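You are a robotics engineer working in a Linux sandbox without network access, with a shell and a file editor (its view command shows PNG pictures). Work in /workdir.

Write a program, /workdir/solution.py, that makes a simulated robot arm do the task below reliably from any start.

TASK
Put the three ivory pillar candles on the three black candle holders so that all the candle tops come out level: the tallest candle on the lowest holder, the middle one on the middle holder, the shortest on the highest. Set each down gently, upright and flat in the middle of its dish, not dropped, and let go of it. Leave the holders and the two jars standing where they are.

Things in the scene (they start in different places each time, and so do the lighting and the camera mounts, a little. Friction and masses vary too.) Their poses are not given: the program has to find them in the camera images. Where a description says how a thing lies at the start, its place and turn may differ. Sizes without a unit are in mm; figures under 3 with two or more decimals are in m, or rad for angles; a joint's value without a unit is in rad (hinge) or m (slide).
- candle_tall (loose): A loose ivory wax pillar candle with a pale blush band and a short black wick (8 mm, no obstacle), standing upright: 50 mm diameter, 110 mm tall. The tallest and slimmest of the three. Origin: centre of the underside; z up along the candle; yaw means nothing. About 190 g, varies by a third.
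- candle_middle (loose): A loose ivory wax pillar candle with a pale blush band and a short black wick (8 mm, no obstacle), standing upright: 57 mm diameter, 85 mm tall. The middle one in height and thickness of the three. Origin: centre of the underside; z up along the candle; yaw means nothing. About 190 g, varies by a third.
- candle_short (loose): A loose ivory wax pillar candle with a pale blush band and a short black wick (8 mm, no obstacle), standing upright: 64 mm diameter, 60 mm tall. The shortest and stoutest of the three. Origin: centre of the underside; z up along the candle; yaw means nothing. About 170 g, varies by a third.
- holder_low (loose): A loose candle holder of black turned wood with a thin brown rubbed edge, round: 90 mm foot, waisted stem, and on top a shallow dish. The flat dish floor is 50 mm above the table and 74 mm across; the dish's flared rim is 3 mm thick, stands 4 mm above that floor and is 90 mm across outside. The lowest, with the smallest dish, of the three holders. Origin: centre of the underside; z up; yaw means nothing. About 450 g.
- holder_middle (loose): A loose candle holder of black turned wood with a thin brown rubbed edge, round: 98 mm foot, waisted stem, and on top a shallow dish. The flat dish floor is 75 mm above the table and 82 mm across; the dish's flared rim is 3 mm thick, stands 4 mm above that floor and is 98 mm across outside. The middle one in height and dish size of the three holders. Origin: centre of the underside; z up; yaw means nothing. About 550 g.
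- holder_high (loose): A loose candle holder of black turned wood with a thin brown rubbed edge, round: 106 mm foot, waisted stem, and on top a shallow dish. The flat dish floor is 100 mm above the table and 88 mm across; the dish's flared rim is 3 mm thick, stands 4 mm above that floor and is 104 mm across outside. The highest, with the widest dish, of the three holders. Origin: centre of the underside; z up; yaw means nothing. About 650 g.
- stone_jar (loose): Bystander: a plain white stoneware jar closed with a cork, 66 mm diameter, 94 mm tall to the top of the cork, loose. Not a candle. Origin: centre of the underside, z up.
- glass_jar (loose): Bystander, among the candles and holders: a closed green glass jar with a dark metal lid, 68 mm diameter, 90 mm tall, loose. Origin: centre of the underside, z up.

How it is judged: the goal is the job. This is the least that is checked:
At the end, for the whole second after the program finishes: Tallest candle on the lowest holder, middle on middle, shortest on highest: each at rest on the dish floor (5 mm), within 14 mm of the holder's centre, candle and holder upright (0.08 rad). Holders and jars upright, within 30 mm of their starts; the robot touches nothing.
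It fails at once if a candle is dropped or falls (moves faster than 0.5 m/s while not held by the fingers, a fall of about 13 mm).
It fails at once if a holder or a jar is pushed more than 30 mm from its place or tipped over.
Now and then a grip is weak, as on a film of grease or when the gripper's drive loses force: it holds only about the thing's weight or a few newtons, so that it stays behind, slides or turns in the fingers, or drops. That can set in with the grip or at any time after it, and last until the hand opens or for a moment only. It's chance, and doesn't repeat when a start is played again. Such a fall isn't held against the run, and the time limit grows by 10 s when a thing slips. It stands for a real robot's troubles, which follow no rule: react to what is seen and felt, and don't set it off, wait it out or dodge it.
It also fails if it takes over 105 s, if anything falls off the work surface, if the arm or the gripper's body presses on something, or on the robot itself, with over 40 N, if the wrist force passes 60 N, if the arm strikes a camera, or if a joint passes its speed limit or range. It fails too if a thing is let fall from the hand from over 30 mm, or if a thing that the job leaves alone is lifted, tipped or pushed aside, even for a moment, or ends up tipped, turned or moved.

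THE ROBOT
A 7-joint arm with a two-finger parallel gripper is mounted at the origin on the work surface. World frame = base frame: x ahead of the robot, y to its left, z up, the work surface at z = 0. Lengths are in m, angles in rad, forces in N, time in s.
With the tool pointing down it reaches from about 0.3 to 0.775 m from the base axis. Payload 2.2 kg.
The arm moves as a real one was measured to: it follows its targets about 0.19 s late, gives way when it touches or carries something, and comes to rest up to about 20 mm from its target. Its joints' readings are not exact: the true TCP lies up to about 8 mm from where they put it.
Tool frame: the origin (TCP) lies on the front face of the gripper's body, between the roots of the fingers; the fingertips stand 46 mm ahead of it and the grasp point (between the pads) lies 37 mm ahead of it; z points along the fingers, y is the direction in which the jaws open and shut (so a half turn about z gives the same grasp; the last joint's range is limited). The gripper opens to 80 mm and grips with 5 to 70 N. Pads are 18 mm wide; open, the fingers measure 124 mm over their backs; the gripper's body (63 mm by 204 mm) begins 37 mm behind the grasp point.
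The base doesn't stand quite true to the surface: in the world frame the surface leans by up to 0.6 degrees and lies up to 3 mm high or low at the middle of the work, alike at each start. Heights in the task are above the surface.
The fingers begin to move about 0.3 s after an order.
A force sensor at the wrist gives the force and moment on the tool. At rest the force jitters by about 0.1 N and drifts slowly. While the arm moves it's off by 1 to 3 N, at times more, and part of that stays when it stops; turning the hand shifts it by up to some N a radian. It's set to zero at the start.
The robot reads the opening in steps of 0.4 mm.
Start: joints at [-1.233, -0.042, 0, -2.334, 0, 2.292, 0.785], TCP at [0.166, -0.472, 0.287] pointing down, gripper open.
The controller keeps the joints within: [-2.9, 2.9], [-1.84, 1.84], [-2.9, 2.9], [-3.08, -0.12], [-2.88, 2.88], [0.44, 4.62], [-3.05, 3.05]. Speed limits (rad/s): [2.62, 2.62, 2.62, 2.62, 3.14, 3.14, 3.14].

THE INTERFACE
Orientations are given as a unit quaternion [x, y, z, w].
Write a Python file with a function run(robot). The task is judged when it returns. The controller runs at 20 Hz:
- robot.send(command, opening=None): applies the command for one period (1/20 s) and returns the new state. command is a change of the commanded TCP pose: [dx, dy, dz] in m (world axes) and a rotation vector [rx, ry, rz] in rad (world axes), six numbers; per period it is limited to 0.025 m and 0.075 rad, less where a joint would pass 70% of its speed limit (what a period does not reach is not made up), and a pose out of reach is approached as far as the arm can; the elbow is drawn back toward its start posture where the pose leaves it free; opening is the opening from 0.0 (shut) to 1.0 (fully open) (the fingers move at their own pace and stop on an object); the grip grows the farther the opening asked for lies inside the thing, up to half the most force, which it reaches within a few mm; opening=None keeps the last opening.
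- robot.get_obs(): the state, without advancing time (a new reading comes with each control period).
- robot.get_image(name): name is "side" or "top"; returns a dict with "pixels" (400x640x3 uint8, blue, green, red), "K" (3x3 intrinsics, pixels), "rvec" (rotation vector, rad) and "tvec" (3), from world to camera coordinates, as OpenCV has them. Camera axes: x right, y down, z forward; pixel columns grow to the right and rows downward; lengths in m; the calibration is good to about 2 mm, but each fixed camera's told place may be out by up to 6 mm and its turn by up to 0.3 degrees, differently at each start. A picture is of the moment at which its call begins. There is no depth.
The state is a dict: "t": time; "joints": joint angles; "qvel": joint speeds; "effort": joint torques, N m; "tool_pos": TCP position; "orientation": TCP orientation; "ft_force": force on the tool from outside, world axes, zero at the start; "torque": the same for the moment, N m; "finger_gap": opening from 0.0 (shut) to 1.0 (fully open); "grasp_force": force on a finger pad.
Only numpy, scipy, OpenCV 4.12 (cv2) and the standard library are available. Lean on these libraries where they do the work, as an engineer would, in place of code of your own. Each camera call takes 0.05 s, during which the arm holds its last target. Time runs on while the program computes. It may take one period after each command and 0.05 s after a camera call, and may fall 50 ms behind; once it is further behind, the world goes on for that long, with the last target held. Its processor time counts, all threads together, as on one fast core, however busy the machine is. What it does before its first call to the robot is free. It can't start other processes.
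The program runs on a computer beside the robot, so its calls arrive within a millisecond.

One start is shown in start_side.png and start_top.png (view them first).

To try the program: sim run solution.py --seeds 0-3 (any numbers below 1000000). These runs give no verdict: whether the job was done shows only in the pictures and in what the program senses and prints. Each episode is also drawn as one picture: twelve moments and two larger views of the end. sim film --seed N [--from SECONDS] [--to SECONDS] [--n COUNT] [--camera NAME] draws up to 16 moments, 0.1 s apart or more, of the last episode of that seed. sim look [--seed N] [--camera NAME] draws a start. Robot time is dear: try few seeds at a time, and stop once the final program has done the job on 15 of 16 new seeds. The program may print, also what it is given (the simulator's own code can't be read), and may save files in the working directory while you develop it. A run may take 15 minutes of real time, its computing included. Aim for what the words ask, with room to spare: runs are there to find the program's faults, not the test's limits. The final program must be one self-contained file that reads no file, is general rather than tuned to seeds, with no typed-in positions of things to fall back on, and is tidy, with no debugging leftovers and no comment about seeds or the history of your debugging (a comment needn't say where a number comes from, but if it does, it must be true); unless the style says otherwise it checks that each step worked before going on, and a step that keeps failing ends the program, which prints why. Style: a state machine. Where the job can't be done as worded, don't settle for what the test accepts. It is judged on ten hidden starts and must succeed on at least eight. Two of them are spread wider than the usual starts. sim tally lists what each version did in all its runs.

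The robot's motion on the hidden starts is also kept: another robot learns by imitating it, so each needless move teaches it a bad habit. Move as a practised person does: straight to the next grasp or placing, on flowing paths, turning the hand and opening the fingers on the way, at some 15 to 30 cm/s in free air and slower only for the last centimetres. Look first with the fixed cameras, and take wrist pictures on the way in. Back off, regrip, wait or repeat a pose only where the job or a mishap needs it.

View /workdir/start_side.png

View /workdir/start_top.png

```bash
cd /workdir; ls -la; sim --help; sim run --help; sim look --help; sim film --help; nproc; python3 -c "import cv2,scipy;print(cv2.__version__,scipy.__version__)"
```

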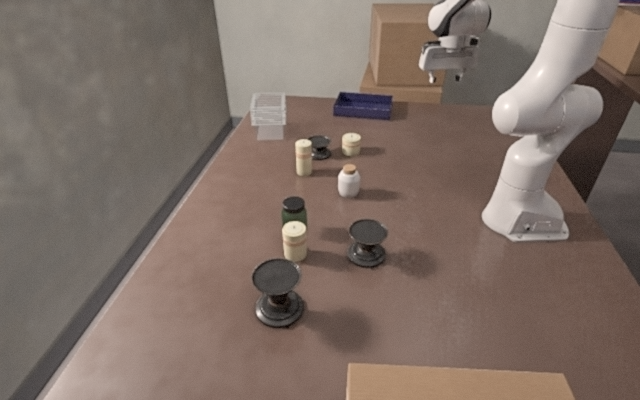

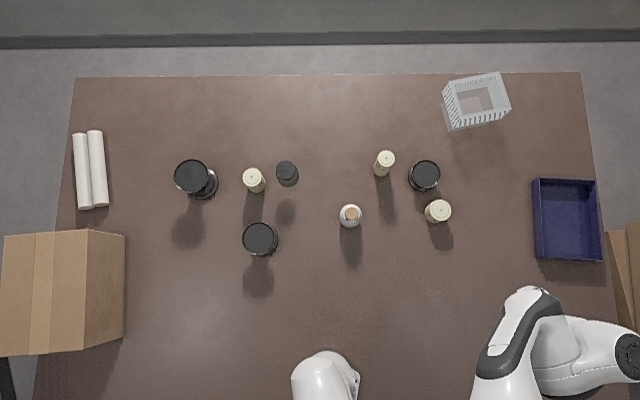

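```text
total 652
drwxr-xr-x  3 agent agent   4096 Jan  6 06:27 .
drwxr-xr-x 23 root  root    4096 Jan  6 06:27 ..
drwxr-xr-x  2 agent agent   4096 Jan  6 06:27 pics
-rw-r--r--  1 agent agent 324305 Jan  1  1970 start_side.png
-rw-r--r--  1 agent agent 327068 Jan  1  1970 start_top.png
usage: sim [-h] {run,look,film,tally} ...

positional arguments:
  {run,look,film,tally}

options:
  -h, --help            show this help message and exit
usage: sim run [-h] [--seeds SEEDS] [--film] program

positional arguments:
  program

options:
  -h, --help     show this help message and exit
  --seeds SEEDS
  --film
usage: sim look [-h] [--seed SEED] [--camera CAMERA]

options:
  -h, --help       show this help message and exit
  --seed SEED
  --camera CAMERA
usage: sim film [-h] [--seed SEED] [--from START] [--to STOP] [--n N]
                [--camera CAMERA]

options:
  -h, --help       show this help message and exit
  --seed SEED
  --from START
  --to STOP
  --n N
  --camera CAMERA
4
4.12.0 1.16.1
```

```bash
cd /workdir; mkdir -p data; cat > cap.py <<'E'
import pickle,time,numpy as np
def run(robot):
    o=robot.get_obs()
    d={'obs':o,'top':[robot.get_image('top') for _ in range(2)],'side':[robot.get_image('side') for _ in range(2)]}
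    print(o)
    for c in('top','side'): print({k:v for k,v in d[c][0].items() if k!='pixels'})
    pickle.dump(d,open('data/cap_%d.pkl'%time.time_ns(),'wb'))
E
time sim run cap.py --seeds 0-3; ls data pics; time sim look --seed 5; sim tally
```

```text
seed 0: ran (1.5 s)
  peaks (forces smoothed over 0.04 s; joint_speed as a share of its limit): {'wrist_N': 0.06, 'joint_speed': 0.0}
  printed:
    {'t': 0.0, 'joints': array([-1.23310757e+00, -3.69096931e-02,  1.14551171e-04, -2.33411137e+00,
           -5.08773498e-08,  2.29234287e+00,  7.85414348e-01]), 'qvel': array([-0.00215118, -0.00106495, -0.00159774,  0.0002097 ,  0.00086098,
            0.00312979,  0.00068256]), 'effort': array([ 2.06571288e-01, -2.74939682e+01,  1.79267818e-01,  2.10634806e+01,
            4.64186711e-01,  2.40541628e+00,  1.48425343e-02]), 'tool_pos': array([ 0.16564196, -0.47155615,  0.28503017]), 'orientation': array([ 0.81590167, -0.57818558, -0.00198342, -0.00140287]), 'ft_force': array([0., 0., 0.]), 'torque': array([-0.00336574, -0.00217709, -0.00506261]), 'grasp_force': 0.0, 'finger_gap': 0.9995527950310558}
    {'K': array([[372.58011829,   0.        , 317.46251125],
           [  0.        , 372.58011829, 199.24015134],
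           [  0.        ,   0.        ,   1.        ]]), 'rvec': array([ 2.08096312, -2.13032682,  0.24446606]), 'tvec': array([0.0165003 , 0.53261957, 1.05810174])}
    {'K': array([[400.71940866,   0.        , 323.88817129],
           [  0.        , 400.71940866, 201.01823484],
           [  0.        ,   0.        ,   1.        ]]), 'rvec': array([ 0.21792706, -2.74170233,  1.41929976]), 'tvec': array([0.53377773, 0.07945098, 1.1117069 ])}
seed 1: ran (1.5 s)
  peaks (forces smoothed over 0.04 s; joint_speed as a share of its limit): {'wrist_N': 0.06, 'joint_speed': 0.0}
  printed:
    {'t': 0.0, 'joints': array([-1.23309835e+00, -3.69012394e-02,  1.01686970e-04, -2.33412055e+00,
            2.55489323e-06,  2.29236727e+00,  7.85396116e-01]), 'qvel': array([-0.00183139, -0.00025279,  0.00257458,  0.00210158,  0.00113549,
            0.00146982,  0.00130909]), 'effort': array([ 2.07230114e-01, -2.74890660e+01,  1.81624530e-01,  2.10693162e+01,
            4.68553613e-01,  2.40729911e+00,  1.47657775e-02]), 'tool_pos': array([ 0.1656406 , -0.47155711,  0.28502413]), 'orientation': array([ 0.8159054 , -0.57818033, -0.00197994, -0.00140193]), 'ft_force': array([0., 0., 0.]), 'torque': array([ 0.00499584, -0.01143024,  0.00338175]), 'grasp_force': 0.0, 'finger_gap': 0.9995527950310558}
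    {'K': array([[372.58011829,   0.        , 317.46251125],
           [  0.        , 372.58011829, 199.24015134],
           [  0.        ,   0.        ,   1.        ]]), 'rvec': array([ 2.05794297, -2.13922533,  0.2456706 ]), 'tvec': array([0.03944734, 0.52776446, 1.07854037])}
    {'K': array([[400.71940866,   0.        , 323.88817129],
           [  0.        , 400.71940866, 201.01823484],
           [  0.        ,   0.        ,   1.        ]]), 'rvec': array([ 0.15347952, -2.73710583,  1.39946918]), 'tvec': array([0.5343657 , 0.04996233, 1.13402332])}
seed 2: ran (1.5 s)
  peaks (forces smoothed over 0.04 s; joint_speed as a share of its limit): {'wrist_N': 0.06, 'joint_speed': 0.0}
  printed:
    {'t': 0.0, 'joints': array([-1.23308593e+00, -3.69009237e-02,  1.07619710e-04, -2.33411223e+00,
           -7.48099774e-06,  2.29237467e+00,  7.85402263e-01]), 'qvel': array([ 0.00139896,  0.00061975,  0.00152398, -0.00138461,  0.00086553,
            0.00035396,  0.00063309]), 'effort': array([ 2.06482848e-01, -2.74935657e+01,  1.74297663e-01,  2.10634271e+01,
            4.65529747e-01,  2.40574899e+00,  9.53992782e-03]), 'tool_pos': array([ 0.16564999, -0.47155839,  0.28502819]), 'orientation': array([ 0.81591086, -0.57817265, -0.00197591, -0.0013943 ]), 'ft_force': array([0., 0., 0.]), 'torque': array([ 0.00125818,  0.00656403, -0.00357502]), 'grasp_force': 0.0, 'finger_gap': 0.9995527950310558}
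    {'K': array([[372.58011829,   0.        , 317.46251125],
           [  0.        , 372.58011829, 199.24015134],
           [  0.        ,   0.        ,   1.        ]]), 'rvec': array([ 2.00825   , -2.20576329,  0.26374978]), 'tvec': array([0.05708263, 0.53338416, 1.08398773])}
    {'K': array([[400.71940866,   0.        , 323.88817129],
           [  0.        , 400.71940866, 201.01823484],
           [  0.        ,   0.        ,   1.        ]]), 'rvec': array([ 0.21664648, -2.7384459 ,  1.39399471]), 'tvec': array([0.54783813, 0.07949595, 1.14179072])}
seed 3: ran (1.5 s)
  peaks (forces smoothed over 0.04 s; joint_speed as a share of its limit): {'wrist_N': 0.06, 'joint_speed': 0.0}
  printed:
    {'t': 0.0, 'joints': array([-1.23309488e+00, -3.69025835e-02,  9.84064663e-05, -2.33411328e+00,
            1.49699137e-05,  2.29236241e+00,  7.85405172e-01]), 'qvel': array([ 0.00025743,  0.00105136, -0.00021816, -0.00087544, -0.00019398,
           -0.00152078,  0.0003479 ]), 'effort': array([ 2.11459955e-01, -2.74914723e+01,  1.76857097e-01,  2.10589501e+01,
            4.65402296e-01,  2.40859441e+00,  1.57889073e-02]), 'tool_pos': array([ 0.16564216, -0.47155856,  0.2850275 ]), 'orientation': array([ 0.81590046, -0.5781873 , -0.00197569, -0.00140468]), 'ft_force': array([0., 0., 0.]), 'torque': array([-0.00332495, -0.00462228, -0.00706826]), 'grasp_force': 0.0, 'finger_gap': 0.9995527950310558}
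    {'K': array([[372.58011829,   0.        , 317.46251125],
           [  0.        , 372.58011829, 199.24015134],
           [  0.        ,   0.        ,   1.        ]]), 'rvec': array([ 2.21421741, -2.02173157,  0.21477743]), 'tvec': array([-0.01698397,  0.51667491,  1.09729245])}
    {'K': array([[400.71940866,   0.        , 323.88817129],
           [  0.        , 400.71940866, 201.01823484],
           [  0.        ,   0.        ,   1.        ]]), 'rvec': array([ 0.20282473, -2.71608942,  1.45481066]), 'tvec': array([0.5183879 , 0.0915027 , 1.13105327])}
4 run
data:
cap_1799216878019415821.pkl
cap_1799216878274224142.pkl
cap_1799216878278435525.pkl
cap_1799216878815510696.pkl

pics:
picture: /workdir/pics/look_1.png
version 1, cap.py: 4 runs, on seeds 0-3; peak wrist force 0 N, highest fall 0 mm, largest shift of a thing to be left alone 0 mm
The program as it stands hasn't run.

real	0m10.592s
user	0m0.027s
sys	0m0.009s

real	0m5.481s
user	0m0.032s
sys	0m0.000s
```

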